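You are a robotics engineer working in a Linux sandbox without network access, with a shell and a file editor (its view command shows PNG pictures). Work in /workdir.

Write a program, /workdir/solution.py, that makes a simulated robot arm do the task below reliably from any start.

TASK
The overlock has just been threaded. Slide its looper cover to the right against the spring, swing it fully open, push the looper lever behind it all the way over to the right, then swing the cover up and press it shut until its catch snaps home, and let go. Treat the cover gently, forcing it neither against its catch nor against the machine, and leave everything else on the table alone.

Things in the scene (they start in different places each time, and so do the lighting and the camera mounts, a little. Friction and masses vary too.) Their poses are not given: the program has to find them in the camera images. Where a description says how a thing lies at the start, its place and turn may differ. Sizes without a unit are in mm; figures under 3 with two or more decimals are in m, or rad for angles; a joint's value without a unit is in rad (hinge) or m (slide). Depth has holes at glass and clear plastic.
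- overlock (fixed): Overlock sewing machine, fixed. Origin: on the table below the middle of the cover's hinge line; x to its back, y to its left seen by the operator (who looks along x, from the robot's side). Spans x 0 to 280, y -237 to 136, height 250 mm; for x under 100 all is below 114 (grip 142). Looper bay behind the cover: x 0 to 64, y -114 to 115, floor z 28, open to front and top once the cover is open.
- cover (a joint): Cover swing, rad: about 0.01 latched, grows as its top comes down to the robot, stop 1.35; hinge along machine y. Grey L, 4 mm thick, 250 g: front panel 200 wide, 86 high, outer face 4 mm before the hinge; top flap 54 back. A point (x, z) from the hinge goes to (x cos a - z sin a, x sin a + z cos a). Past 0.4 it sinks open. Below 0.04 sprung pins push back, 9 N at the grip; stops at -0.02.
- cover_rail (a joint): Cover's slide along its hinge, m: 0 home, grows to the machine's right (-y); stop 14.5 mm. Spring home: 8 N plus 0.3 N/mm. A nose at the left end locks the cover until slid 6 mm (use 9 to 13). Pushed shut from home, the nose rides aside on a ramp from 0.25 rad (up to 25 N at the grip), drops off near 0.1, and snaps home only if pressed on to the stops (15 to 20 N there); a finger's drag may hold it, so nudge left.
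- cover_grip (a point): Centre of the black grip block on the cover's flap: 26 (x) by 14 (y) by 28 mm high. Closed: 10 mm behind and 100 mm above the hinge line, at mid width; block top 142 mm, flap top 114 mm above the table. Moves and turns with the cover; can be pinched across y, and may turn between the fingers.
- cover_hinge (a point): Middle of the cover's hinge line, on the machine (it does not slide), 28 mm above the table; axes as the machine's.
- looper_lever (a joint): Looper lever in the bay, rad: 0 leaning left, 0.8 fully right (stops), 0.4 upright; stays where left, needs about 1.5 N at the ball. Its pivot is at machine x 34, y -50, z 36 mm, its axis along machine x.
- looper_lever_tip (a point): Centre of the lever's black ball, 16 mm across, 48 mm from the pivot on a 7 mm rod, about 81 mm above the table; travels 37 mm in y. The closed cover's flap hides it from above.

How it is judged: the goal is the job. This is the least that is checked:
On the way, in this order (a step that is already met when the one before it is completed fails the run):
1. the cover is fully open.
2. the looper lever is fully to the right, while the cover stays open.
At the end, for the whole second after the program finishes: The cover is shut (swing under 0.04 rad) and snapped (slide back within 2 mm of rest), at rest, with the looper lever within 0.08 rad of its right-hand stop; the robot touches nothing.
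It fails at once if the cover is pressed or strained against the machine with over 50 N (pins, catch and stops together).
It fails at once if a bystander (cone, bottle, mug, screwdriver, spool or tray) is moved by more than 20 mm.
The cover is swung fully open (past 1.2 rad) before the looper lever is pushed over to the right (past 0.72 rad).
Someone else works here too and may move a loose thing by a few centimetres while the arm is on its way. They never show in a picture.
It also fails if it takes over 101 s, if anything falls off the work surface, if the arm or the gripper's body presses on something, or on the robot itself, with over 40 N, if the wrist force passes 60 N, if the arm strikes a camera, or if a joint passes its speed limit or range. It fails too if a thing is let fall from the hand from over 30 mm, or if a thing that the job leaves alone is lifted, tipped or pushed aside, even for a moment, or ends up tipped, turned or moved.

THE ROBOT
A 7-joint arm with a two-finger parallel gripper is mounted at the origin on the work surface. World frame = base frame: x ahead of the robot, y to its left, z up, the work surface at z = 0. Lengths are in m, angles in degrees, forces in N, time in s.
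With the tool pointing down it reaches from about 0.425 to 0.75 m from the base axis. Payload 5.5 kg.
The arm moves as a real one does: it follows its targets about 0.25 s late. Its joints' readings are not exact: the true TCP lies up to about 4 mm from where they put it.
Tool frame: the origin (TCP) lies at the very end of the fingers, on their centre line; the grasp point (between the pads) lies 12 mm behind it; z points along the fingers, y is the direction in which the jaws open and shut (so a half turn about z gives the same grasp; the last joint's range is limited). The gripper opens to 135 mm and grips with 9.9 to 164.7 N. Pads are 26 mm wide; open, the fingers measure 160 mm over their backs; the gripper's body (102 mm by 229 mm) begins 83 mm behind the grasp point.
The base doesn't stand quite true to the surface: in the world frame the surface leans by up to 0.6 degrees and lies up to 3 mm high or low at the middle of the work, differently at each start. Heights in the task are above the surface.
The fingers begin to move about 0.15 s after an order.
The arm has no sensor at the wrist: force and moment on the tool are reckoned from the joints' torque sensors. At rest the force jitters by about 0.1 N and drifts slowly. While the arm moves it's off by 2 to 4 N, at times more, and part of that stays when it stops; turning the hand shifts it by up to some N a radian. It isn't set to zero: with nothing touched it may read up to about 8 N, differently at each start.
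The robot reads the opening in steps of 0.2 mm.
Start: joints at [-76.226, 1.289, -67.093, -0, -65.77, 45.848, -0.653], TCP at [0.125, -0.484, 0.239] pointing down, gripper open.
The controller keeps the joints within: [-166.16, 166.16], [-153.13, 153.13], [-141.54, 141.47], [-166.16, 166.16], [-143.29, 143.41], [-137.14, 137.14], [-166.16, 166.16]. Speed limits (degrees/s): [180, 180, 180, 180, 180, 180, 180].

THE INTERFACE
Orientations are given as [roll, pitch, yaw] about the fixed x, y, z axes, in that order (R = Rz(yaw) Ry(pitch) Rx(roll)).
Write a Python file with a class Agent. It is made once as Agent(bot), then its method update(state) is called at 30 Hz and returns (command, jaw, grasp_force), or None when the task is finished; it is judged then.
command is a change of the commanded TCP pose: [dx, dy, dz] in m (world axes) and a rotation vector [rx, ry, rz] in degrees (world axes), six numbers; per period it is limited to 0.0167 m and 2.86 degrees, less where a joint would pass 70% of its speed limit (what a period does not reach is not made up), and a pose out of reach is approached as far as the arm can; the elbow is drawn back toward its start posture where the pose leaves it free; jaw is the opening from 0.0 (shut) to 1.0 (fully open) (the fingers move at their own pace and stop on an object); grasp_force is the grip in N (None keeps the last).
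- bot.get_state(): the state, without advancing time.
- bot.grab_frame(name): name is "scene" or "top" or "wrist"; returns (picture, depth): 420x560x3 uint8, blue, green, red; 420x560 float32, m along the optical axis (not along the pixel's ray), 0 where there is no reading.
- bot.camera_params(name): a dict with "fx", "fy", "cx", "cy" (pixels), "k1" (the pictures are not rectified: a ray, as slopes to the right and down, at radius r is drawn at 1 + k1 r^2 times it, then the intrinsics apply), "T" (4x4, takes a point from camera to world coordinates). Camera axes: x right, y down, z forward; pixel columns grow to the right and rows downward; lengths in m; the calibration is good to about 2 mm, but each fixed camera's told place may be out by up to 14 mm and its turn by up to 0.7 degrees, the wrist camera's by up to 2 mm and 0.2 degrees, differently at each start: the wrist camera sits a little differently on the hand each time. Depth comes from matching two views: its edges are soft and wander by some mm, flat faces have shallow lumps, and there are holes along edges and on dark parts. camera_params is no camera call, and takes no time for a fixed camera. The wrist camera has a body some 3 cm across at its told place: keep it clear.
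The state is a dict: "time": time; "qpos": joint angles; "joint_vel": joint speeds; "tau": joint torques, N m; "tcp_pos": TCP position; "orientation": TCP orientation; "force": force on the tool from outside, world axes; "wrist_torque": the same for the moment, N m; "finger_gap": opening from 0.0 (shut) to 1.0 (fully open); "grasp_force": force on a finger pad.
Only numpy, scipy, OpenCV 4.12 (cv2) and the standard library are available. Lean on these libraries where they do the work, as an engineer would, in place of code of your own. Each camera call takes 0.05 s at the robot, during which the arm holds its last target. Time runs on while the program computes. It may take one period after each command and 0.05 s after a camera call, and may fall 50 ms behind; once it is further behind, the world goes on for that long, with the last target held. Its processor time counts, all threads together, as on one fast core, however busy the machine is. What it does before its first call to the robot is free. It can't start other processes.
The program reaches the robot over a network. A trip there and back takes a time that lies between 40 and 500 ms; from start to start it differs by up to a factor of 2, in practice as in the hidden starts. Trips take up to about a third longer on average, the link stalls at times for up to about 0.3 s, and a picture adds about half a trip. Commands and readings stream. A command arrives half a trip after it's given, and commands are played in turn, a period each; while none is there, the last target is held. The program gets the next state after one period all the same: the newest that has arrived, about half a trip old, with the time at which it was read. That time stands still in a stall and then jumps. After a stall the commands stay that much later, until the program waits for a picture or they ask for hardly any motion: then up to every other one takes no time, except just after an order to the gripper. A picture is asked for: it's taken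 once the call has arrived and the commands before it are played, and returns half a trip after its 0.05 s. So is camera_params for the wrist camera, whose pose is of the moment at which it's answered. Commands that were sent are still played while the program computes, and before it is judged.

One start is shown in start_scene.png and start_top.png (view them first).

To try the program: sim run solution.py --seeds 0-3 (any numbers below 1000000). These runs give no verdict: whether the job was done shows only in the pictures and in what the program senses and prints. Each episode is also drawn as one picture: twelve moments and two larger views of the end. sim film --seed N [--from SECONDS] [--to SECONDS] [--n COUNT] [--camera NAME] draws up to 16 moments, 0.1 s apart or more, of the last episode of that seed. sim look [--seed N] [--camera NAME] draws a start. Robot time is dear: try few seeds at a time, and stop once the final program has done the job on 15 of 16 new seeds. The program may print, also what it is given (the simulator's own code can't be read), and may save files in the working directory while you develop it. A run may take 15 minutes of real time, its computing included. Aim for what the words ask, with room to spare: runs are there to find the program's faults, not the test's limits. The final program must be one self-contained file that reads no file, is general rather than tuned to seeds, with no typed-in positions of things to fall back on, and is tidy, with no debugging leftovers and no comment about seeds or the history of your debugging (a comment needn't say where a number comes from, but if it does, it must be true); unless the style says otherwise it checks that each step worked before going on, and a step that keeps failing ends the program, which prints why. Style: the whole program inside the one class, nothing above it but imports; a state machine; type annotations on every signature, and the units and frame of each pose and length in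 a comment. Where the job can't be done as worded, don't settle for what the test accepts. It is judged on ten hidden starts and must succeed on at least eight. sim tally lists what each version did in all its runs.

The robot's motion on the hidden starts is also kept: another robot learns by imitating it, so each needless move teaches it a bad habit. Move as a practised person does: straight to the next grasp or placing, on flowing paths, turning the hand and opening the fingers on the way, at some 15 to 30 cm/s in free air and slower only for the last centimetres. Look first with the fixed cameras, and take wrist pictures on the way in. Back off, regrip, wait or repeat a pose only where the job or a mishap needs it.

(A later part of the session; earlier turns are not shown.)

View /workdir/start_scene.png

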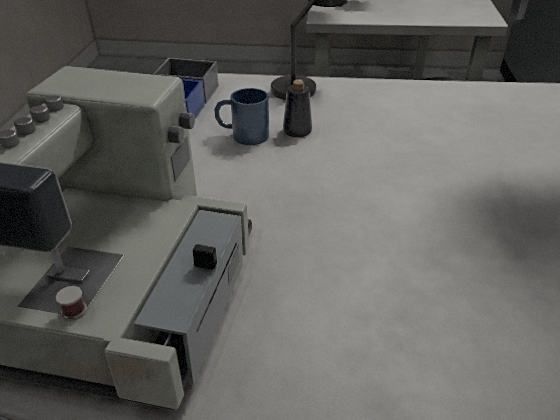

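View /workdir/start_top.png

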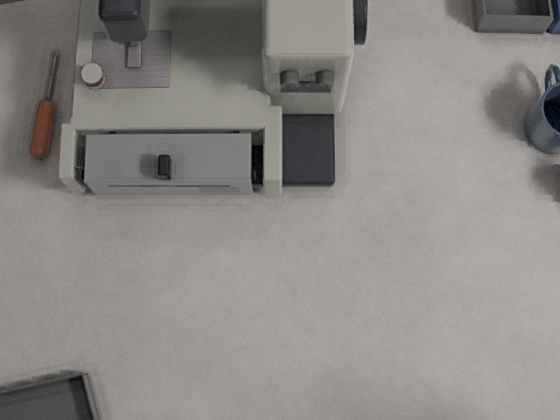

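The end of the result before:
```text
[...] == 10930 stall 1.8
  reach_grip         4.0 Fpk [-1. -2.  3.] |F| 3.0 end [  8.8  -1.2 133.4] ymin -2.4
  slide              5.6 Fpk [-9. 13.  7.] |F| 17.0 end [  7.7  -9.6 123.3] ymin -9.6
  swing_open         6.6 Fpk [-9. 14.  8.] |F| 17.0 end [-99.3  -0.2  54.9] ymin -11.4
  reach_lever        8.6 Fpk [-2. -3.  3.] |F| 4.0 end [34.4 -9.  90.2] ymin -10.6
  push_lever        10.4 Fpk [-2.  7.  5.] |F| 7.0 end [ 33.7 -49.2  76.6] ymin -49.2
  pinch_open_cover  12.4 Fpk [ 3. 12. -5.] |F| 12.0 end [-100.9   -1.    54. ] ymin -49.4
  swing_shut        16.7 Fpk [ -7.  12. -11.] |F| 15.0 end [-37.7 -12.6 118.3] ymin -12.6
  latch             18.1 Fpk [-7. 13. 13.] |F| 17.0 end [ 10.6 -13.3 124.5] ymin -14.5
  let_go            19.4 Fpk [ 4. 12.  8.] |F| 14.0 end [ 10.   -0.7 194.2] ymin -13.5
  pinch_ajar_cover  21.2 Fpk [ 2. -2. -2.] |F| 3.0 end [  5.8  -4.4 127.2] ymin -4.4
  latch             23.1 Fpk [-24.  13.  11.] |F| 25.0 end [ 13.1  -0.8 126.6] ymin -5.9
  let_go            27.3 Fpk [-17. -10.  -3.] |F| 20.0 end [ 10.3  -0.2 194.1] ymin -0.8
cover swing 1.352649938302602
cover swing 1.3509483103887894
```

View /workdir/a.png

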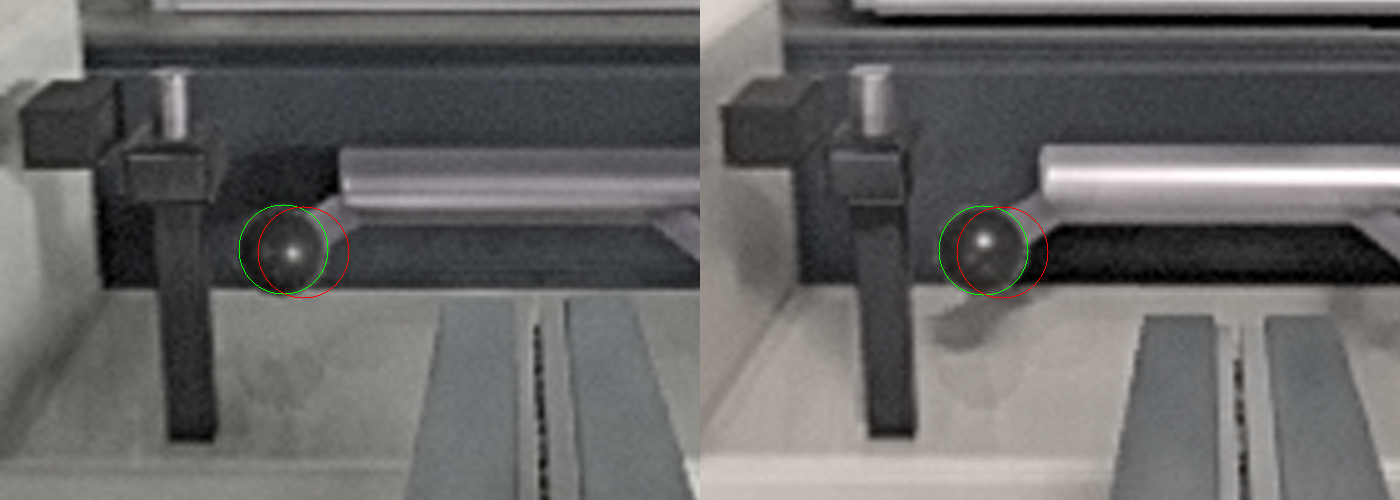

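```bash
cd /workdir; sed -n 1,440p solution.py; awk 'length>120' solution.py
```

```text
from collections import deque
from typing import Any, Callable, Generator, Optional

import cv2
import numpy as np
from scipy.interpolate import BSpline
from scipy.ndimage import gaussian_filter1d
from scipy.spatial.transform import Rotation


class Agent:
    """Opens an overlock's looper cover, throws the looper lever and latches the cover again.

    A state machine: each state is a generator that yields one command a period and returns the
    next state's name. The hand points down throughout, and the pinched grip turns between the pads.

    Units: m, rad, N, s. Frames: "world" is the robot's base; "machine" has its origin on the table
    under the middle of the hinge, x to the machine's back, y to its left, z up; "cover" is the
    machine frame moved to the hinge and swung with the cover; "tool" has its origin at the TCP.
    """

    Command = tuple[np.ndarray, float, float]  # TCP step (world, m and degrees), jaw (0..1), grip (N)
    Motion = Generator[Command, None, None]
    Check = Generator[Command, None, bool]  # a motion that tells whether it worked
    State = Generator[Command, None, str]

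    class Fault(Exception):
        """A mishap after which the job cannot safely go on."""

    # The machine: lengths in m, machine frame; swings in rad.
    HINGE_Z = 0.028
    BED_Z = 0.110  # top of the bed and of the two cheeks beside the cover
    FLAP_Z = 0.114
    GRIP_TOP_Z = 0.142
    GRIP_X = 0.009  # grip centre with the cover latched
    GRIP_WIDTH = 0.014
    PANEL_X = -0.0047  # front panel's outer face at mid height with the cover latched
    FLAP_EDGES_Y = (-0.100, 0.100)
    CHEEK_EDGES_Y = (-0.135, -0.114, 0.115, 0.135)
    SWING_LATCHED = 0.015
    SWING_OPEN = 1.35
    SWING_STOP = -0.02
    BALL_X = 0.034
    BALL_LEFT_Y = -0.0313  # ball centre with the lever at its left stop
    BALL_RIGHT_Y = -0.0687  # and at its right stop
    BALL_RADIUS = 0.008
    BACK, LEFT, UP = np.eye(3)  # the machine's axes

    # The hand: lengths in m, tool frame.
    JAW_SPAN = 0.135
    FINGER_THICKNESS = 0.0125
    PINCH_DEPTH = 0.008  # from the TCP back to the spot about which the grip turns
    TOOL_DOWN = Rotation.from_euler("y", np.pi)  # tool in the machine frame, camera on the robot's side

    # The plan: lengths in m, machine frame unless noted.
    PINCH_SPOT = np.array([0.010, 0.106])  # (x, z), cover frame: on the grip, 20 mm above the flap
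    LOOK_POINT = np.array([0.010, 0.0, 0.195])  # TCP for pictures of the shut cover
    SLIDE_FREE = 0.013  # commanded slide that clears the catch; the arm gives some of it to the spring
    SLIDE_REST = 0.001  # slide that holds the cover just off its home stop
    # The lagging hand cuts inside the cover's arc, so the arc is widened by these at even steps of a swing.
    WIDENING_OPEN = (0.0, 0.0025, 0.0025, 0.0005)
    WIDENING_SHUT = (0.0, 0.0025, 0.003, 0.003)
    GRIP_CREEP = 0.004  # how far at least the grip falls behind in the pads on the way up
    OVER_FLAP_Z = 0.150  # spline height that lifts the TCP over the open cover
    PUSH_Z = 0.076  # TCP height for pushing the ball
    BALL_CLEARANCE = 0.003  # beside the ball on the way down; the looper stands close on the other side
    GAP_LOOK = 0.075  # jaw opening that leaves the grip and the flap's ends in view
    GAP_READY = 0.032  # jaw opening around the grip
    GAP_SLIDE = 0.024  # jaw opening while one pad slides the cover

    # Speeds in m/s, acceleration in m/s^2, forces in N, period in s.
    FREE_SPEED = 0.28
    SWING_SPEED = 0.13
    NEAR_SPEED = 0.06
    TOUCH_SPEED = 0.025
    LEAD_GROWTH = 0.003
    ACCELERATION = 0.6
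    LIGHT_PINCH = 12.0  # lowers the cover, the grip turning between the pads
    LIFT_PINCH = 19.0  # raises it
    FIRM_PINCH = 28.0  # carries the press on the stops
    PRESS_FORCE = 16.0  # more than the pins give: the cover is on its stops
    STOP_FORCE = 3.5  # tells that the lever or the slide has met its stop
    FORCE_LIMIT = 38.0
    RELIEF = 0.00015  # m/s per N at which the hand yields up or down while it presses
    PERIOD = 1 / 30
    MAX_TRIES = 3

    def __init__(self, bot: Any) -> None:
        self.bot = bot
        self.state: dict = bot.get_state()
        self.history: deque = deque([self.state], maxlen=4)  # the latest distinct readings
        self.target = np.array(self.state["tcp_pos"])  # commanded TCP position, world, m
        self.turn = self._tool_rotation()  # commanded TCP orientation, world
        self.gap = self.JAW_SPAN  # commanded jaw opening, m
        self.pinch_force = self.LIGHT_PINCH  # commanded grip, N
        self.origin = np.zeros(3)  # machine origin, world, m
        self.axes = Rotation.identity()  # machine axes, world
        self.camera_shift = 0.0  # error of the wrist camera's told place along tool y, m
        self.home_offset = 0.0  # latched flap's place between the cheeks, machine y, m
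        self.cover_pose = (self.SWING_LATCHED, 0.0)  # shut cover's last seen swing (rad) and slide (m)
        self.force_zero = np.array(self.state["force"])  # reading with nothing touched, world, N
        self.tries: dict[str, int] = {}
        self.states: dict[str, Callable[[], Agent.State]] = {
            "survey": self._survey,
            "locate": self._locate,
            "reach_grip": self._reach_grip,
            "slide": self._slide,
            "swing_open": self._swing_open,
            "reach_lever": self._reach_lever,
            "push_lever": self._push_lever,
            "pinch_open_cover": self._pinch_open_cover,
            "swing_shut": self._swing_shut,
            "latch": self._latch,
            "let_go": self._let_go,
            "pinch_ajar_cover": self._pinch_ajar_cover,
        }
        self.phase = "survey"
        self.commands = self._run()

    def update(self, state: dict) -> Optional[Command]:
        self._read(state)
        return next(self.commands, None)

    def _run(self) -> Motion:
        """Steps through the states until the job is done or a fault ends it."""
        try:
            while self.phase != "done":
                self.phase = yield from self._guarded(self.states[self.phase]())
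            print("Done: the lever is to the right and the cover is latched.")
        except self.Fault as fault:
            print(f"Stopped in '{self.phase}': {fault}.")
            if self._holds_grip():
                self.gap = self.GAP_READY
            yield from self._glide([self._tcp()], self.NEAR_SPEED)  # takes the load off

    def _guarded(self, state: State) -> State:
        """Runs a state for as long as the force on the hand stays gentle."""
        while np.linalg.norm(self._force()) < self.FORCE_LIMIT:
            try:
                yield next(state)
            except StopIteration as end:
                return end.value
        raise self.Fault(f"the hand met {np.linalg.norm(self._force()):.0f} N")

    def _retry(self, state: str, reason: str) -> str:
        """Names the state to go on with after a failed check, unless it has failed too often."""
        self.tries[self.phase] = self.tries.get(self.phase, 0) + 1
        if self.tries[self.phase] >= self.MAX_TRIES:
            raise self.Fault(f"{reason} ({self.MAX_TRIES} tries)")
        print(f"Trying again from '{state}': {reason}.")
        return state

    # ---------------------------------------------------------------- states

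    def _survey(self) -> State:
        """Finds the machine roughly with the top camera and brings the hand over the grip."""
        if not self._find_machine():
            yield from self._settle()
            return self._retry("survey", "the top camera does not find the cover")
        self._calibrate_wrist_camera()
        self.gap = self.GAP_LOOK
        start = self._to_machine(self.target)
        in_front = np.array([-0.07, 0.55 * start[1], start[2] + 0.02])  # clear of the column
        yield from self._glide([in_front, self.LOOK_POINT], self.FREE_SPEED)
        return "locate"

    def _locate(self) -> State:
        """Fixes the machine's pose with the wrist camera."""
        yield from self._settle()
        if not self._refine_machine():
            return self._retry("locate", "the wrist camera does not find the shut cover")
        self._zero_force()
        return "reach_grip"

    def _reach_grip(self) -> State:
        """Lowers the fingers on either side of the grip."""
        if (yield from self._straddle_grip(self.SWING_LATCHED, self.SLIDE_REST, self.GAP_SLIDE)):
            return "slide"
        yield from self._withdraw()
        return self._retry("locate", "the fingers did not get down beside the grip")

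    def _slide(self) -> State:
        """Pushes the cover right with one pad and pinches the grip once the nose is nearly clear."""
        yield from self._glide([self._holding_point(self.SWING_LATCHED, self.SLIDE_FREE)], self.NEAR_SPEED)
        yield from self._arrive(0.008)
        if (yield from self._pinch(self.LIGHT_PINCH)):
            if (yield from self._lean(-self.LEFT, 0.0045, 0.014, lambda: self._tcp()[1] < -0.0085)):
                return "swing_open"
        yield from self._withdraw()
        return self._retry("locate", "the cover did not slide")

    def _swing_open(self) -> State:
        """Lowers the cover to just above its open stop, on to which it sinks."""
        yield from self._swing(self.SWING_LATCHED, self.SWING_OPEN - 0.02, self.WIDENING_OPEN)
        if (yield from self._arrive(0.009)) and self._holds_grip():
            yield from self._release()
            return "reach_lever"
        yield from self._withdraw()
        return self._retry("locate", "the cover did not come open with the hand")

    def _reach_lever(self) -> State:
        """Crosses the open cover and brings the shut fingers down on the ball's left."""
        beside = self._pushing_point(self.BALL_LEFT_Y + self.BALL_CLEARANCE)
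        yield from self._cross_to(beside, gap=0.0)
        if not (yield from self._arrive(0.012)) or self._opening() > 0.003:
            raise self.Fault("the shut fingers did not get into the bay")
        return "push_lever"

    def _push_lever(self) -> State:
        """Pushes the ball until the lever's stop is felt where it belongs."""
        end = self._pushing_point(self.BALL_RIGHT_Y)
        yield from self._glide([end], self.NEAR_SPEED)
        drag = self._force()[1]

        def at_stop() -> bool:
            return self._tcp()[1] < end[1] + 0.003 and self._force()[1] - drag > self.STOP_FORCE

        if (yield from self._lean(-self.LEFT, -0.0015, -end[1] + 0.006, at_stop)):
            return "pinch_open_cover"
        return self._retry("reach_lever", "the lever's stop was not felt")

    def _pinch_open_cover(self) -> State:
        spot = self._holding_point(self.SWING_OPEN, self.SLIDE_REST)
        yield from self._cross_to(spot, gap=self.GAP_READY)
        if (yield from self._arrive(0.006)):
            self._zero_force()
            if (yield from self._pinch(self.LIFT_PINCH)):
                return "swing_shut"
        yield from self._release()
        return self._retry("pinch_open_cover", "the fingers missed the open cover's grip")

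    def _swing_shut(self) -> State:
        end = self.SWING_STOP - self.GRIP_CREEP / self.PINCH_SPOT[1]
        yield from self._swing(self.SWING_OPEN, end, self.WIDENING_SHUT)
        if self._holds_grip():
            return "latch"
        yield from self._release()
        return self._retry("pinch_open_cover", "the grip slipped out on the way up")

    def _latch(self) -> State:
        """Presses the cover on to its stops, then goes left with the spring until it is home."""
        self.pinch_force = self.FIRM_PINCH
        stop_x = self._holding_point(self.SWING_STOP, 0.0)[0]

        def on_stops() -> bool:
            return self._tcp()[0] > stop_x - 0.002 and -self._force()[0] > self.PRESS_FORCE

        def home() -> bool:
            return self._tcp()[1] > -0.002 and self._force()[1] < -self.STOP_FORCE

        if (yield from self._lean(self.BACK, 0.005, stop_x + 0.014, on_stops)):
            eased = self._to_machine(self.target) - 0.005 * self.BACK  # the arm is still wound up by the press
            yield from self._glide([eased, eased * [1, 0, 1]], self.NEAR_SPEED)
            yield from self._lean(self.LEFT, 0.001, 0.002, home)
        return "let_go"

    def _let_go(self) -> State:
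        """Withdraws and looks whether the catch holds."""
        yield from self._withdraw()
        yield from self._settle()
        self.cover_pose = swing, slide = self._measure_latch()
        report = f"swing {swing:.3f} rad, slide {1000 * slide:.1f} mm"
        if swing < 0.033 and slide < 0.0012:
            print(f"Cover seen latched: {report}.")
            return "done"
        return self._retry("pinch_ajar_cover", f"the catch is not home ({report})")

    def _pinch_ajar_cover(self) -> State:
        if (yield from self._straddle_grip(*self.cover_pose, self.GAP_READY)):
            if (yield from self._pinch(self.FIRM_PINCH)):
                return "latch"
        return self._retry("let_go", "the fingers missed the unlatched cover's grip")

    # ---------------------------------------------------------------- geometry

    def _to_world(self, points: np.ndarray) -> np.ndarray:
        return self.origin + self.axes.apply(points)

    def _to_machine(self, points: np.ndarray) -> np.ndarray:
        return self.axes.apply(points - self.origin, inverse=True)

    def _holding_point(self, swing: float, slide: float, outward: float = 0.0) -> np.ndarray:
        """TCP (machine frame, m) that holds the cover at a swing (rad) and slide (m), `outward` m further out."""
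        x, z = self.PINCH_SPOT + [0, outward]
        cos, sin = np.cos(swing), np.sin(swing)
        return np.array([x * cos - z * sin, -slide, self.HINGE_Z + x * sin + z * cos - self.PINCH_DEPTH])

    def _pushing_point(self, ball_y: float) -> np.ndarray:
        """TCP (machine frame, m) at which the shut fingers touch a ball centred at a machine y (m)."""
        return np.array([self.BALL_X, ball_y + self.BALL_RADIUS + self.FINGER_THICKNESS, self.PUSH_Z])

    def _above(self, point: np.ndarray) -> np.ndarray:
        """The spline point (machine frame, m) over a point, for crossing the open cover."""
        return np.array([point[0], point[1], self.OVER_FLAP_Z])

    # ---------------------------------------------------------------- sensing

    def _read(self, state: dict) -> None:
        self.state = state
        if state["time"] > self.history[-1]["time"]:
            self.history.append(state)

    def _tool_rotation(self) -> Rotation:
        return Rotation.from_euler("xyz", self.state["orientation"], degrees=True)

    def _tcp(self) -> np.ndarray:
        """Measured TCP, machine frame, m."""
        return self._to_machine(np.array(self.state["tcp_pos"]))

    def _opening(self) -> float:
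        """Measured jaw opening, m."""
        return self.state["finger_gap"] * self.JAW_SPAN

    def _holds_grip(self) -> bool:
        return abs(self._opening() - self.GRIP_WIDTH) < 0.003

    def _zero_force(self) -> None:
        self.force_zero = np.mean([state["force"] for state in self.history], axis=0)

    def _force(self) -> np.ndarray:
        """Force of the surroundings on the hand, machine axes, N."""
        reading = np.mean([state["force"] for state in self.history], axis=0)
        return self.axes.apply(reading - self.force_zero, inverse=True)

    # ---------------------------------------------------------------- motion

    def _step(self, position: np.ndarray, turn: Rotation) -> Command:
        """The command that takes the target to a TCP pose (world, m)."""
        change = np.r_[position - self.target, (turn * self.turn.inv()).as_rotvec(degrees=True)]
        self.target, self.turn = position, turn
        return change, self.gap / self.JAW_SPAN, self.pinch_force

    def _await(self, done: Callable[[], bool], timeout: float = 2.0) -> Check:
        """Holds the target until `done`, for at most `timeout` s."""
        start = self.state["time"]
        while not done():
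            if self.state["time"] - start > timeout:
                return False
            yield self._step(self.target, self.turn)
        return True

    def _arrive(self, distance: float) -> Check:
        """Lets the arm catch up to within a distance (m) of its target."""
        return (yield from self._await(lambda: np.linalg.norm(self.state["tcp_pos"] - self.target) < distance))

    def _settle(self) -> Motion:
        """Lets the arm come to rest for a picture."""
        def at_rest() -> bool:
            first, last = self.history[0], self.history[-1]
            return np.linalg.norm(last["tcp_pos"] - first["tcp_pos"]) <= 0.012 * (last["time"] - first["time"])

        yield from self._arrive(0.004)
        yield from self._await(at_rest)

    def _follow(self, path: np.ndarray, speed: float, near: float, near_speed: float,
                gap_when_clear: Optional[float] = None) -> Motion:
        """Runs along a dense path (machine frame, m), slowly over its last `near` m.

        The hand turns square to the machine on the way. The jaw goes to `gap_when_clear` (m) once
        the fingertips have risen above the bed.
        """
        steps = np.linalg.norm(np.diff(path, axis=0), axis=1)
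        along = np.r_[0, np.cumsum(steps)]
        left = along[-1] - along
        squared_speed = np.minimum.reduce([
            np.full_like(along, speed ** 2),
            2 * self.ACCELERATION * np.minimum(along, left),
            near_speed ** 2 + 2 * self.ACCELERATION * np.maximum(left - near, 0)])
        speeds = np.sqrt(squared_speed)
        times = np.r_[0, np.cumsum(2 * steps / np.maximum(speeds[1:] + speeds[:-1], 1e-9))]
        first_turn = self.turn
        whole_turn = (self.axes * self.TOOL_DOWN * first_turn.inv()).as_rotvec()
        count = int(times[-1] / self.PERIOD) + 1
        for share in np.arange(1, count + 1) / count:
            point = np.array([np.interp(share * times[-1], times, column) for column in path.T])
            if gap_when_clear is not None and point[2] > self.BED_Z:
                self.gap = gap_when_clear
            turn = Rotation.from_rotvec(whole_turn * share ** 2 * (3 - 2 * share)) * first_turn
            yield self._step(self._to_world(point), turn)

    def _glide(self, points: list[np.ndarray], speed: float, near: float = 0.0,
               gap_when_clear: Optional[float] = None) -> Motion:
        """Moves to the last point (machine frame, m) on a spline that rounds off the others."""
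        control = np.array([self._to_machine(self.target), *points])
        degree = min(2, len(points))
        knots = np.r_[np.zeros(degree), np.linspace(0, 1, len(control) - degree + 1), np.ones(degree)]
        path = BSpline(knots, control, degree)(np.linspace(0, 1, 200))
        yield from self._follow(path, speed, near, self.NEAR_SPEED, gap_when_clear)

    def _swing(self, start: float, end: float, widening: tuple[float, ...]) -> Motion:
        """Carries the pinched cover between two swings (rad) on an arc widened as given (m).

        It is held to the right while the nose is near the catch, and at home further out.
        """
        shares = np.linspace(0, 1, 200)
        swings = start + shares * (end - start)
        slides = np.interp(swings, [0.45, 0.95], [self.SLIDE_FREE, self.SLIDE_REST])
        outward = np.interp(shares, np.linspace(0, 1, len(widening)), widening)
        path = [self._holding_point(*step) for step in zip(swings, slides, outward)]
        yield from self._follow(np.array(path), self.SWING_SPEED, 0.010, self.NEAR_SPEED)

    def _cross_to(self, point: np.ndarray, gap: float) -> Motion:
        """Arches over the open cover and down to a point (machine frame, m), setting the jaw gap (m).

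        It leaves toward the machine's middle, which takes the fingers off the ball before they rise.
        """
        here = self._to_machine(self.target)
        leave = here - 0.25 * here[1] * self.LEFT
        beyond = point + 0.07 * (point[0] - here[0]) * self.BACK  # so that the lagging hand comes down straight
        yield from self._glide([leave, self._above(leave), self._above(beyond), point], self.FREE_SPEED, 0.015, gap)

    def _lean(self, direction: np.ndarray, lead: float, limit: float, done: Callable[[], bool]) -> Check:
        """Presses along a machine axis until `done`; gives up past the coordinate `limit` (m) along it.

        The target is kept only a slowly growing `lead` (m) ahead of the measured TCP, so the arm's
        own give bounds the force however late the readings are. The hand yields to vertical force.
        """
        start = self.state["time"]
        while not done():
            elapsed = self.state["time"] - start
            if elapsed > 4.0 or self._tcp() @ direction > limit:
                return False
            room = (self._tcp() - self._to_machine(self.target)) @ direction + lead + self.LEAD_GROWTH * elapsed
            advance = np.clip(room, 0, self.TOUCH_SPEED * self.PERIOD)
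            rise = self.RELIEF * self._force()[2] * self.PERIOD
            yield self._step(self.target + self.axes.apply(advance * direction + rise * self.UP), self.turn)
        return True

    def _straddle_grip(self, swing: float, slide: float, gap: float) -> Check:
        """Goes down round the grip of the nearly shut cover (swing in rad; slide and jaw gap in m)."""
        self.gap = gap
        spot = self._holding_point(swing, slide)
        yield from self._glide([spot + 0.045 * self.UP, spot + 0.025 * self.UP, spot], self.FREE_SPEED, near=0.015)
        return (yield from self._arrive(0.007))

    def _pinch(self, force: float) -> Check:
        """Shuts the fingers with a force (N); tells whether they hold the grip."""
        self.gap, self.pinch_force = 0.0, force
        closed = yield from self._await(
            lambda: self.state["grasp_force"] > 0.5 * force and self._opening() < self.GRIP_WIDTH + 0.003)
```

```bash
cd /workdir; cat > edit5.py <<'E'
s=open('solution.py').read()
def rep(a,b):
    global s
    assert s.count(a)==1,a; s=s.replace(a,b)
rep('''"tool" has its origin at the TCP.
''','''"tool" has its origin at the TCP.
    Lengths and tolerances written out in the methods are in m, machine frame, unless noted.
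''')
rep("# takes the load off","# stops pushing any further")
rep("# how far at least the grip falls behind in the pads on the way up","# extra travel: the grip falls behind the TCP on the way up")
rep("    LEAD_GROWTH = 0.003\n","    LEAD_GROWTH = 0.003  # rate at which the target's lead grows during a press\n")
rep("    def _pinch_open_cover(self) -> State:\n",'    def _pinch_open_cover(self) -> State:\n        """Crosses back and pinches the grip, which is there only if the cover has stayed open."""\n')
rep("    def _swing_shut(self) -> State:\n",'    def _swing_shut(self) -> State:\n        """Raises the cover on to its pins, with the nose held aside from the catch."""\n')
rep("    def _pinch_ajar_cover(self) -> State:\n",'    def _pinch_ajar_cover(self) -> State:\n        """Takes hold of a cover that did not latch, to press it again."""\n')
rep("points: np.ndarray) -> np.ndarray:\n        return self.origin +",'points: np.ndarray) -> np.ndarray:\n        """Machine frame to world, m."""\n        return self.origin +')
rep("points: np.ndarray) -> np.ndarray:\n        return self.axes.apply(points -",'points: np.ndarray) -> np.ndarray:\n        """World to machine frame, m."""\n        return self.axes.apply(points -')
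rep("    def _tool_rotation(self) -> Rotation:\n",'    def _tool_rotation(self) -> Rotation:\n        """Measured TCP orientation, world."""\n')
rep("speed: float, near: float, near_speed: float,\n                gap_when_clear","speed: float, near: float, gap_when_clear")
rep("            near_speed ** 2","            self.NEAR_SPEED ** 2")
rep("near, self.NEAR_SPEED, gap_when_clear)","near, gap_when_clear)")
rep("self.SWING_SPEED, 0.010, self.NEAR_SPEED)","self.SWING_SPEED, near=0.010)")
open('solution.py','w').write(s)
E
python3 edit5.py; awk 'length>120' solution.py; sim run solution.py --seeds 100-103
```

```text
seed 100: ran (21.97 s)
  peaks (forces smoothed over 0.04 s; joint_speed as a share of its limit): {'wrist_N': 25.85, 'joint_speed': 0.21}
  printed:
    Cover seen latched: swing 0.025 rad, slide 0.2 mm.
    Done: the lever is to the right and the cover is latched.
seed 101: ran (23.2 s)
  peaks (forces smoothed over 0.04 s; joint_speed as a share of its limit): {'wrist_N': 28.47, 'joint_speed': 0.22}
  printed:
    Cover seen latched: swing 0.026 rad, slide -0.2 mm.
    Done: the lever is to the right and the cover is latched.
seed 102: ran (22.14 s)
  peaks (forces smoothed over 0.04 s; joint_speed as a share of its limit): {'wrist_N': 25.64, 'joint_speed': 0.23}
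  printed:
    Cover seen latched: swing 0.021 rad, slide -0.0 mm.
    Done: the lever is to the right and the cover is latched.
seed 103: ran (23.08 s)
  peaks (forces smoothed over 0.04 s; joint_speed as a share of its limit): {'wrist_N': 26.9, 'joint_speed': 0.25}
  printed:
    Cover seen latched: swing 0.018 rad, slide -0.4 mm.
    Done: the lever is to the right and the cover is latched.
seed 100 drawn, picture: /workdir/pics/film_24_100.png
seed 101 drawn, picture: /workdir/pics/film_24_101.png
seed 102 drawn, picture: /workdir/pics/film_24_102.png
seed 103 drawn, picture: /workdir/pics/film_24_103.png
4 run
```

View /workdir/pics/film_24_101.png

```bash
cd /workdir; sim run solution.py --seeds 104-109 | grep -v drawn
```

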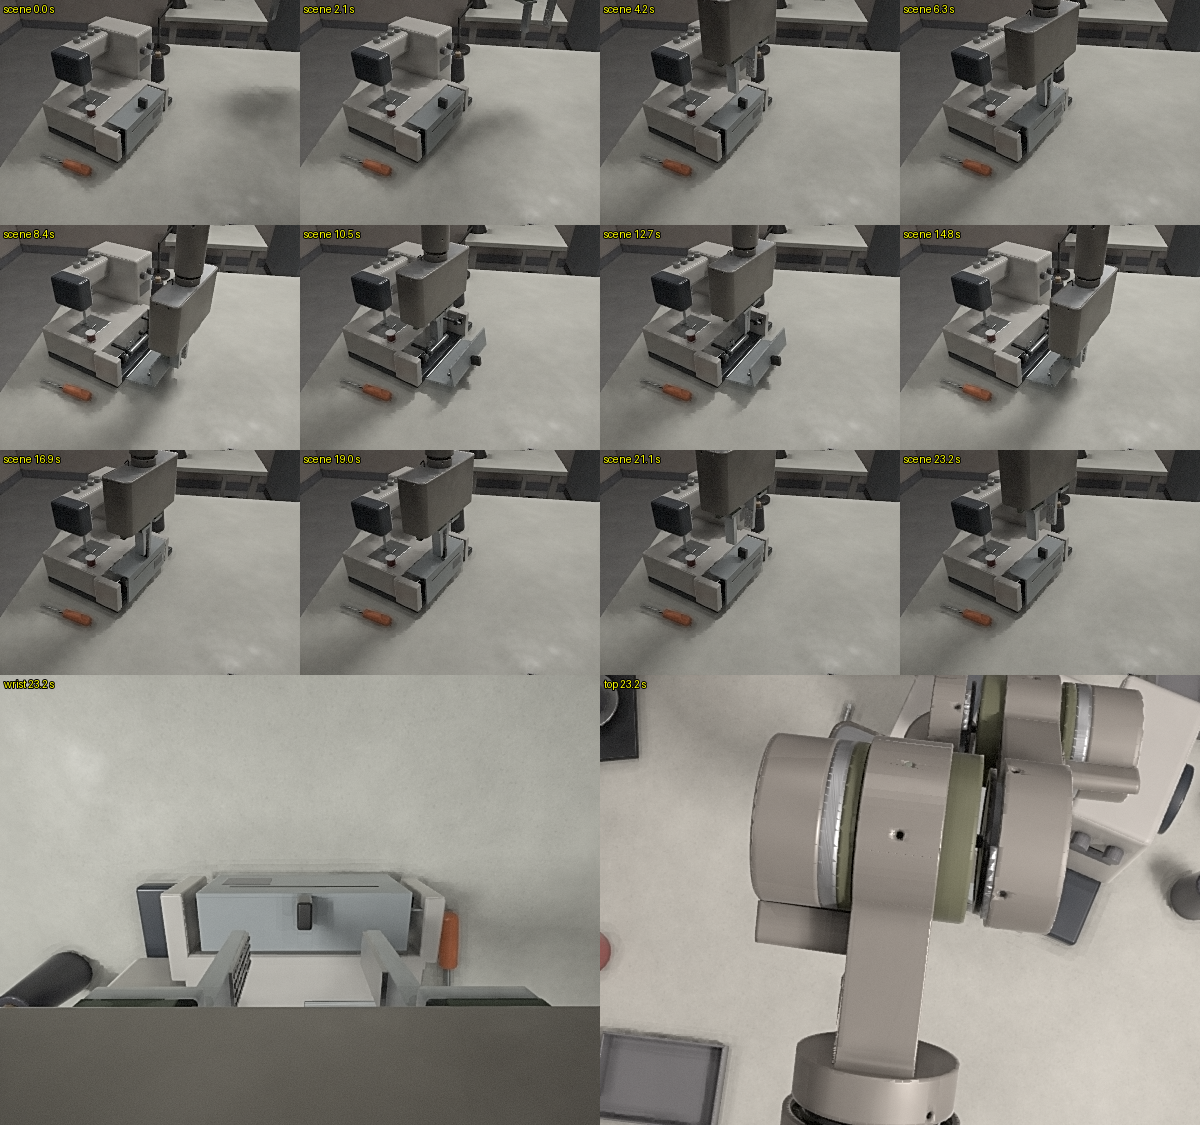

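```text
seed 104: ran (22.82 s)
  peaks (forces smoothed over 0.04 s; joint_speed as a share of its limit): {'wrist_N': 31.92, 'joint_speed': 0.21}
  printed:
    Cover seen latched: swing 0.023 rad, slide -0.0 mm.
    Done: the lever is to the right and the cover is latched.
seed 105: ran (22.51 s)
  peaks (forces smoothed over 0.04 s; joint_speed as a share of its limit): {'wrist_N': 27.56, 'joint_speed': 0.22}
  printed:
    Cover seen latched: swing 0.027 rad, slide -0.2 mm.
    Done: the lever is to the right and the cover is latched.
seed 106: ran (22.53 s)
  peaks (forces smoothed over 0.04 s; joint_speed as a share of its limit): {'wrist_N': 28.51, 'joint_speed': 0.23}
  printed:
    Cover seen latched: swing 0.016 rad, slide -0.0 mm.
    Done: the lever is to the right and the cover is latched.
seed 107: ran (21.47 s)
  peaks (forces smoothed over 0.04 s; joint_speed as a share of its limit): {'wrist_N': 26.51, 'joint_speed': 0.23}
  printed:
    Cover seen latched: swing 0.024 rad, slide -0.0 mm.
    Done: the lever is to the right and the cover is latched.
seed 108: ran (20.47 s)
  peaks (forces smoothed over 0.04 s; joint_speed as a share of its limit): {'wrist_N': 25.98, 'joint_speed': 0.23}
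  printed:
    Cover seen latched: swing 0.022 rad, slide 0.4 mm.
    Done: the lever is to the right and the cover is latched.
seed 109: ran (21.27 s)
  peaks (forces smoothed over 0.04 s; joint_speed as a share of its limit): {'wrist_N': 26.08, 'joint_speed': 0.24}
  printed:
    Cover seen latched: swing 0.017 rad, slide -0.0 mm.
    Done: the lever is to the right and the cover is latched.
6 run
```

```bash
cd /workdir; sim run solution.py --seeds 110-115 | grep -v drawn; sim tally; python3 - <<'E'
import cv2,glob,numpy as np
fs=sorted(glob.glob('pics/film_*_1[01][0-9].png'),key=lambda f:f[-7:]); print(len(fs))
t=[]
for f in fs:
    im=cv2.imread(f); t.append(np.hstack([im[0:225,0:300],im[225:450,600:900],im[450:675,900:1200]]))
cv2.imwrite('a.png',np.vstack([np.hstack(t[i:i+2]) for i in range(0,16,2)]))
E
```

View /workdir/a.png

```text
seed 110: ran (23.57 s)
  peaks (forces smoothed over 0.04 s; joint_speed as a share of its limit): {'wrist_N': 27.39, 'joint_speed': 0.25}
  printed:
    Cover seen latched: swing 0.016 rad, slide -0.2 mm.
    Done: the lever is to the right and the cover is latched.
seed 111: ran (22.03 s)
  peaks (forces smoothed over 0.04 s; joint_speed as a share of its limit): {'wrist_N': 27.88, 'joint_speed': 0.23}
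  printed:
    Cover seen latched: swing 0.018 rad, slide -0.4 mm.
    Done: the lever is to the right and the cover is latched.
seed 112: ran (22.63 s)
  peaks (forces smoothed over 0.04 s; joint_speed as a share of its limit): {'wrist_N': 28.67, 'joint_speed': 0.28}
  printed:
    Cover seen latched: swing 0.019 rad, slide -0.6 mm.
    Done: the lever is to the right and the cover is latched.
seed 113: ran (20.07 s)
  peaks (forces smoothed over 0.04 s; joint_speed as a share of its limit): {'wrist_N': 26.89, 'joint_speed': 0.24}
  printed:
    Cover seen latched: swing 0.019 rad, slide -0.2 mm.
    Done: the lever is to the right and the cover is latched.
seed 114: ran (21.72 s)
  peaks (forces smoothed over 0.04 s; joint_speed as a share of its limit): {'wrist_N': 25.01, 'joint_speed': 0.28}
  printed:
    Cover seen latched: swing 0.021 rad, slide 0.4 mm.
    Done: the lever is to the right and the cover is latched.
seed 115: ran (21.24 s)
  peaks (forces smoothed over 0.04 s; joint_speed as a share of its limit): {'wrist_N': 26.86, 'joint_speed': 0.26}
  printed:
    Cover seen latched: swing 0.022 rad, slide -0.0 mm.
    Done: the lever is to the right and the cover is latched.
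6 run
version 1, probe.py: 6 runs, on seeds 0-5; peak wrist force 0 N, highest fall 0 mm, largest shift of a thing to be left alone 0 mm
version 2, probe2.py: 3 runs, on seeds 0-2; peak wrist force 1 N, highest fall 0 mm, largest shift of a thing to be left alone 0 mm
version 3, dev.py: 1 runs, on seeds 0; peak wrist force 22 N, highest fall 0 mm, largest shift of a thing to be left alone 0 mm
version 4, dev.py: 2 runs, on seeds 0-1; peak wrist force 34 N, highest fall 0 mm, largest shift of a thing to be left alone 0 mm
version 5, dev.py: 3 runs, on seeds 1-3; peak wrist force 42 N, highest fall 0 mm, largest shift of a thing to be left alone 0 mm
version 6, dev.py: 3 runs, on seeds 2-4; peak wrist force 31 N, highest fall 0 mm, largest shift of a thing to be left alone 0 mm
version 7, inj.py: 2 runs, on seeds 5-6; peak wrist force 28 N, highest fall 0 mm, largest shift of a thing to be left alone 0 mm
version 8, solution.py as it stands: 16 runs, on seeds 100-115; peak wrist force 32 N, highest fall 0 mm, largest shift of a thing to be left alone 0 mm
16
```

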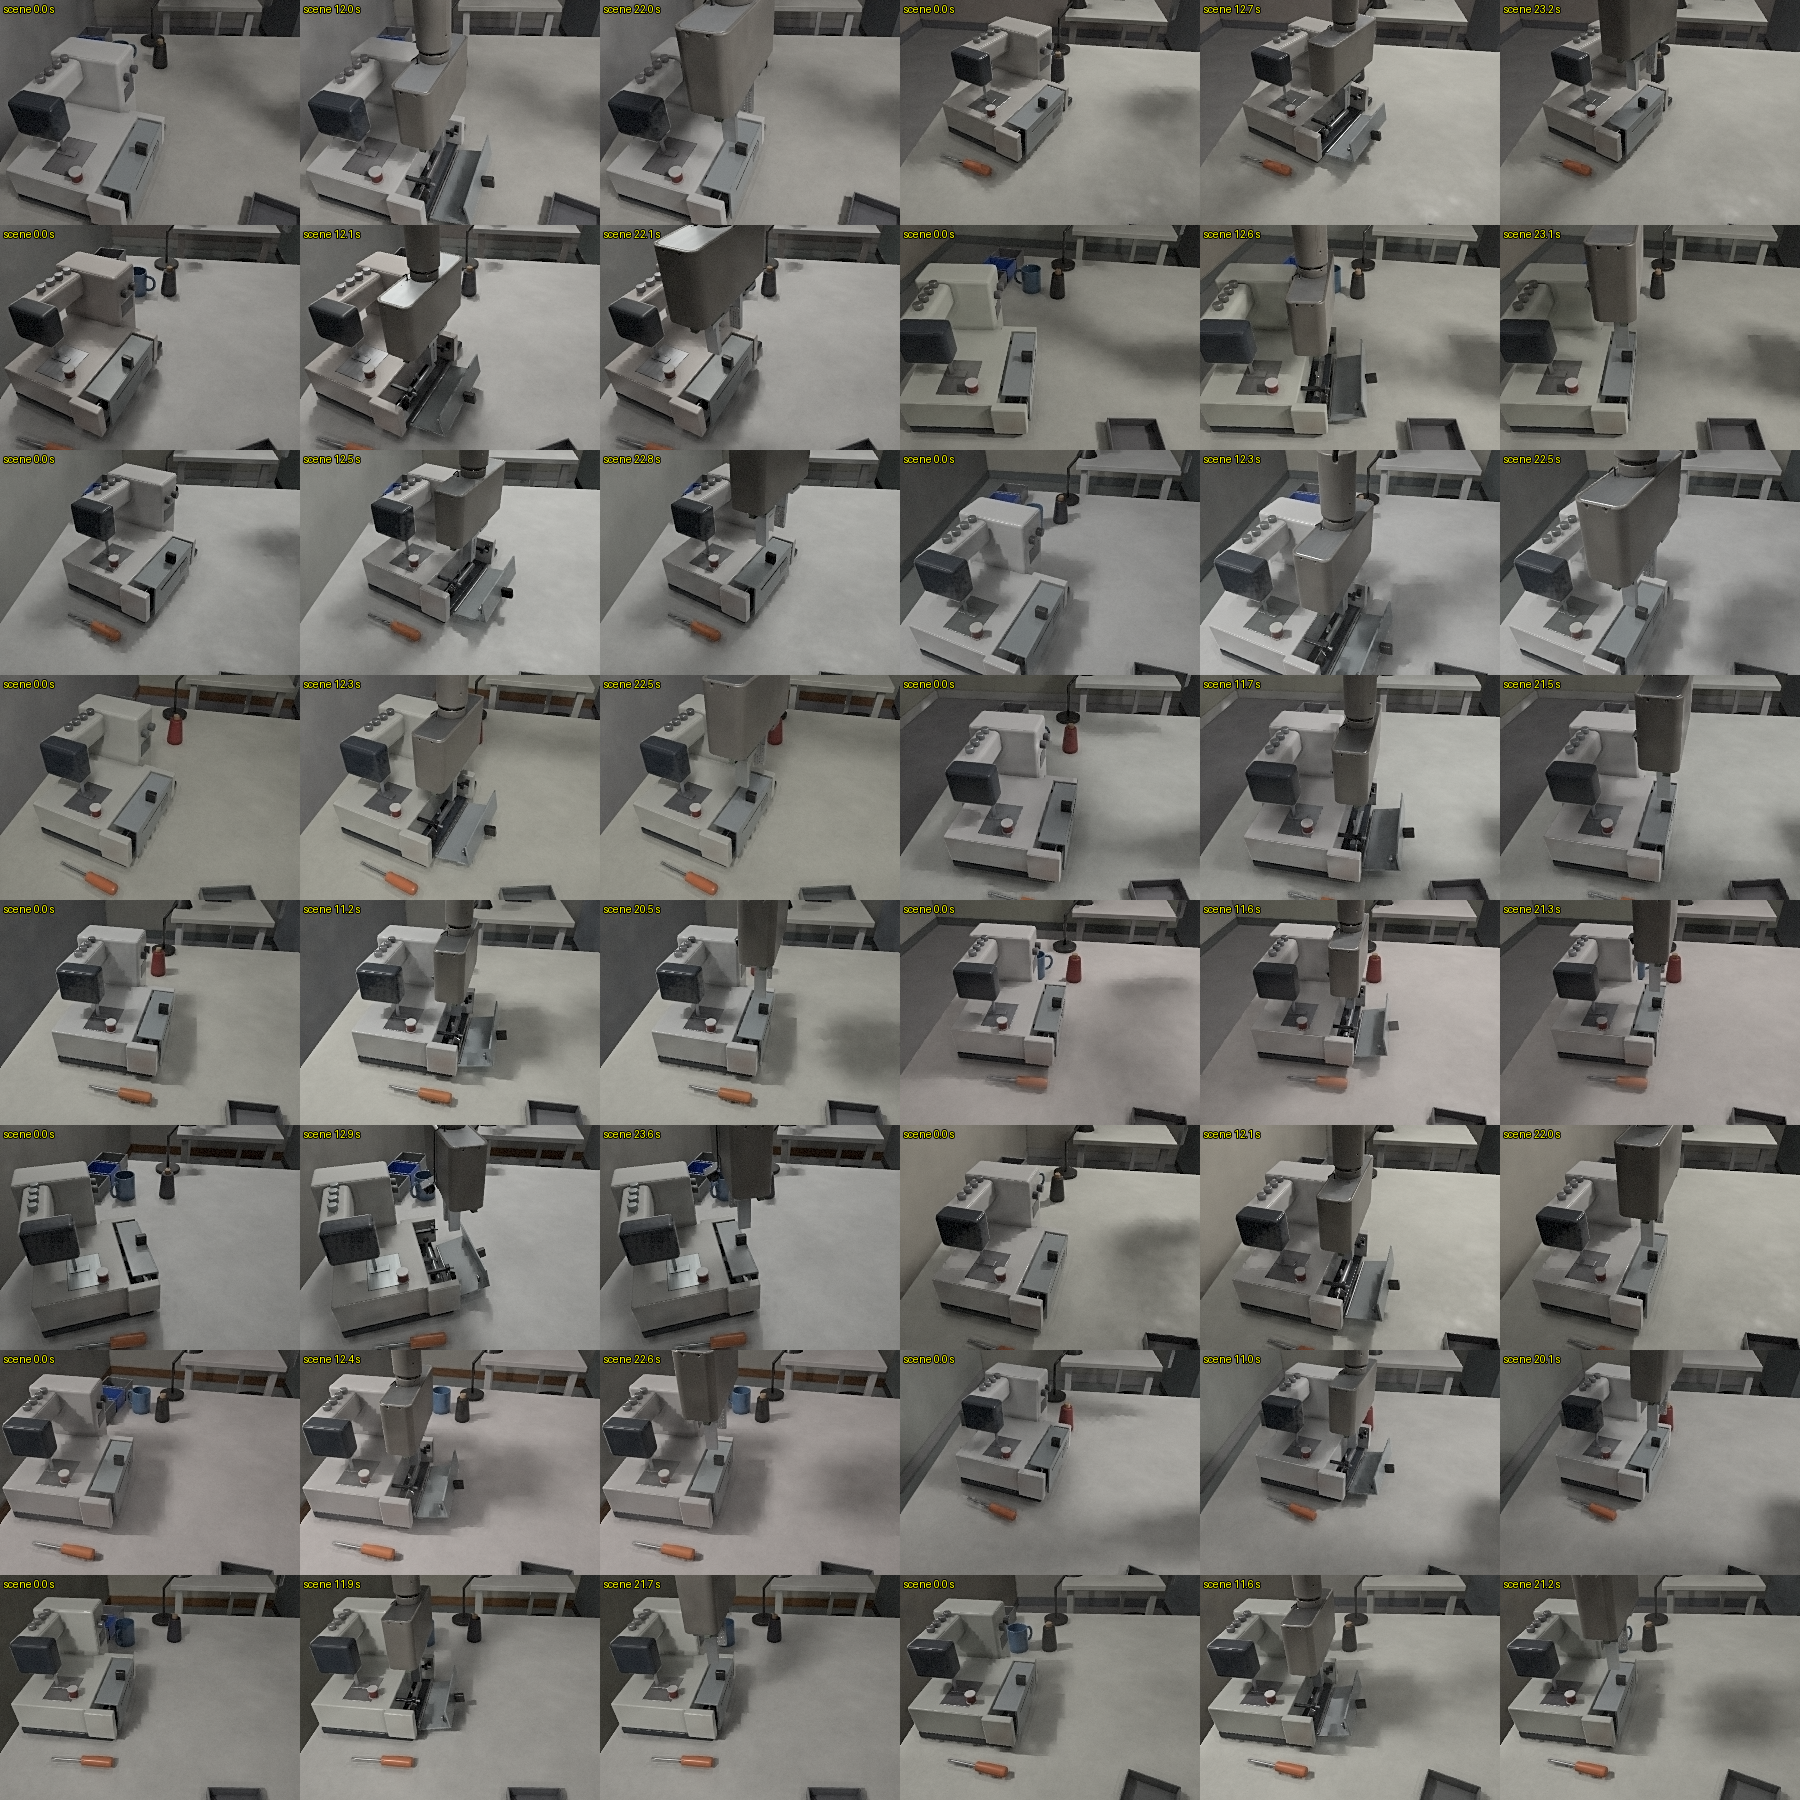

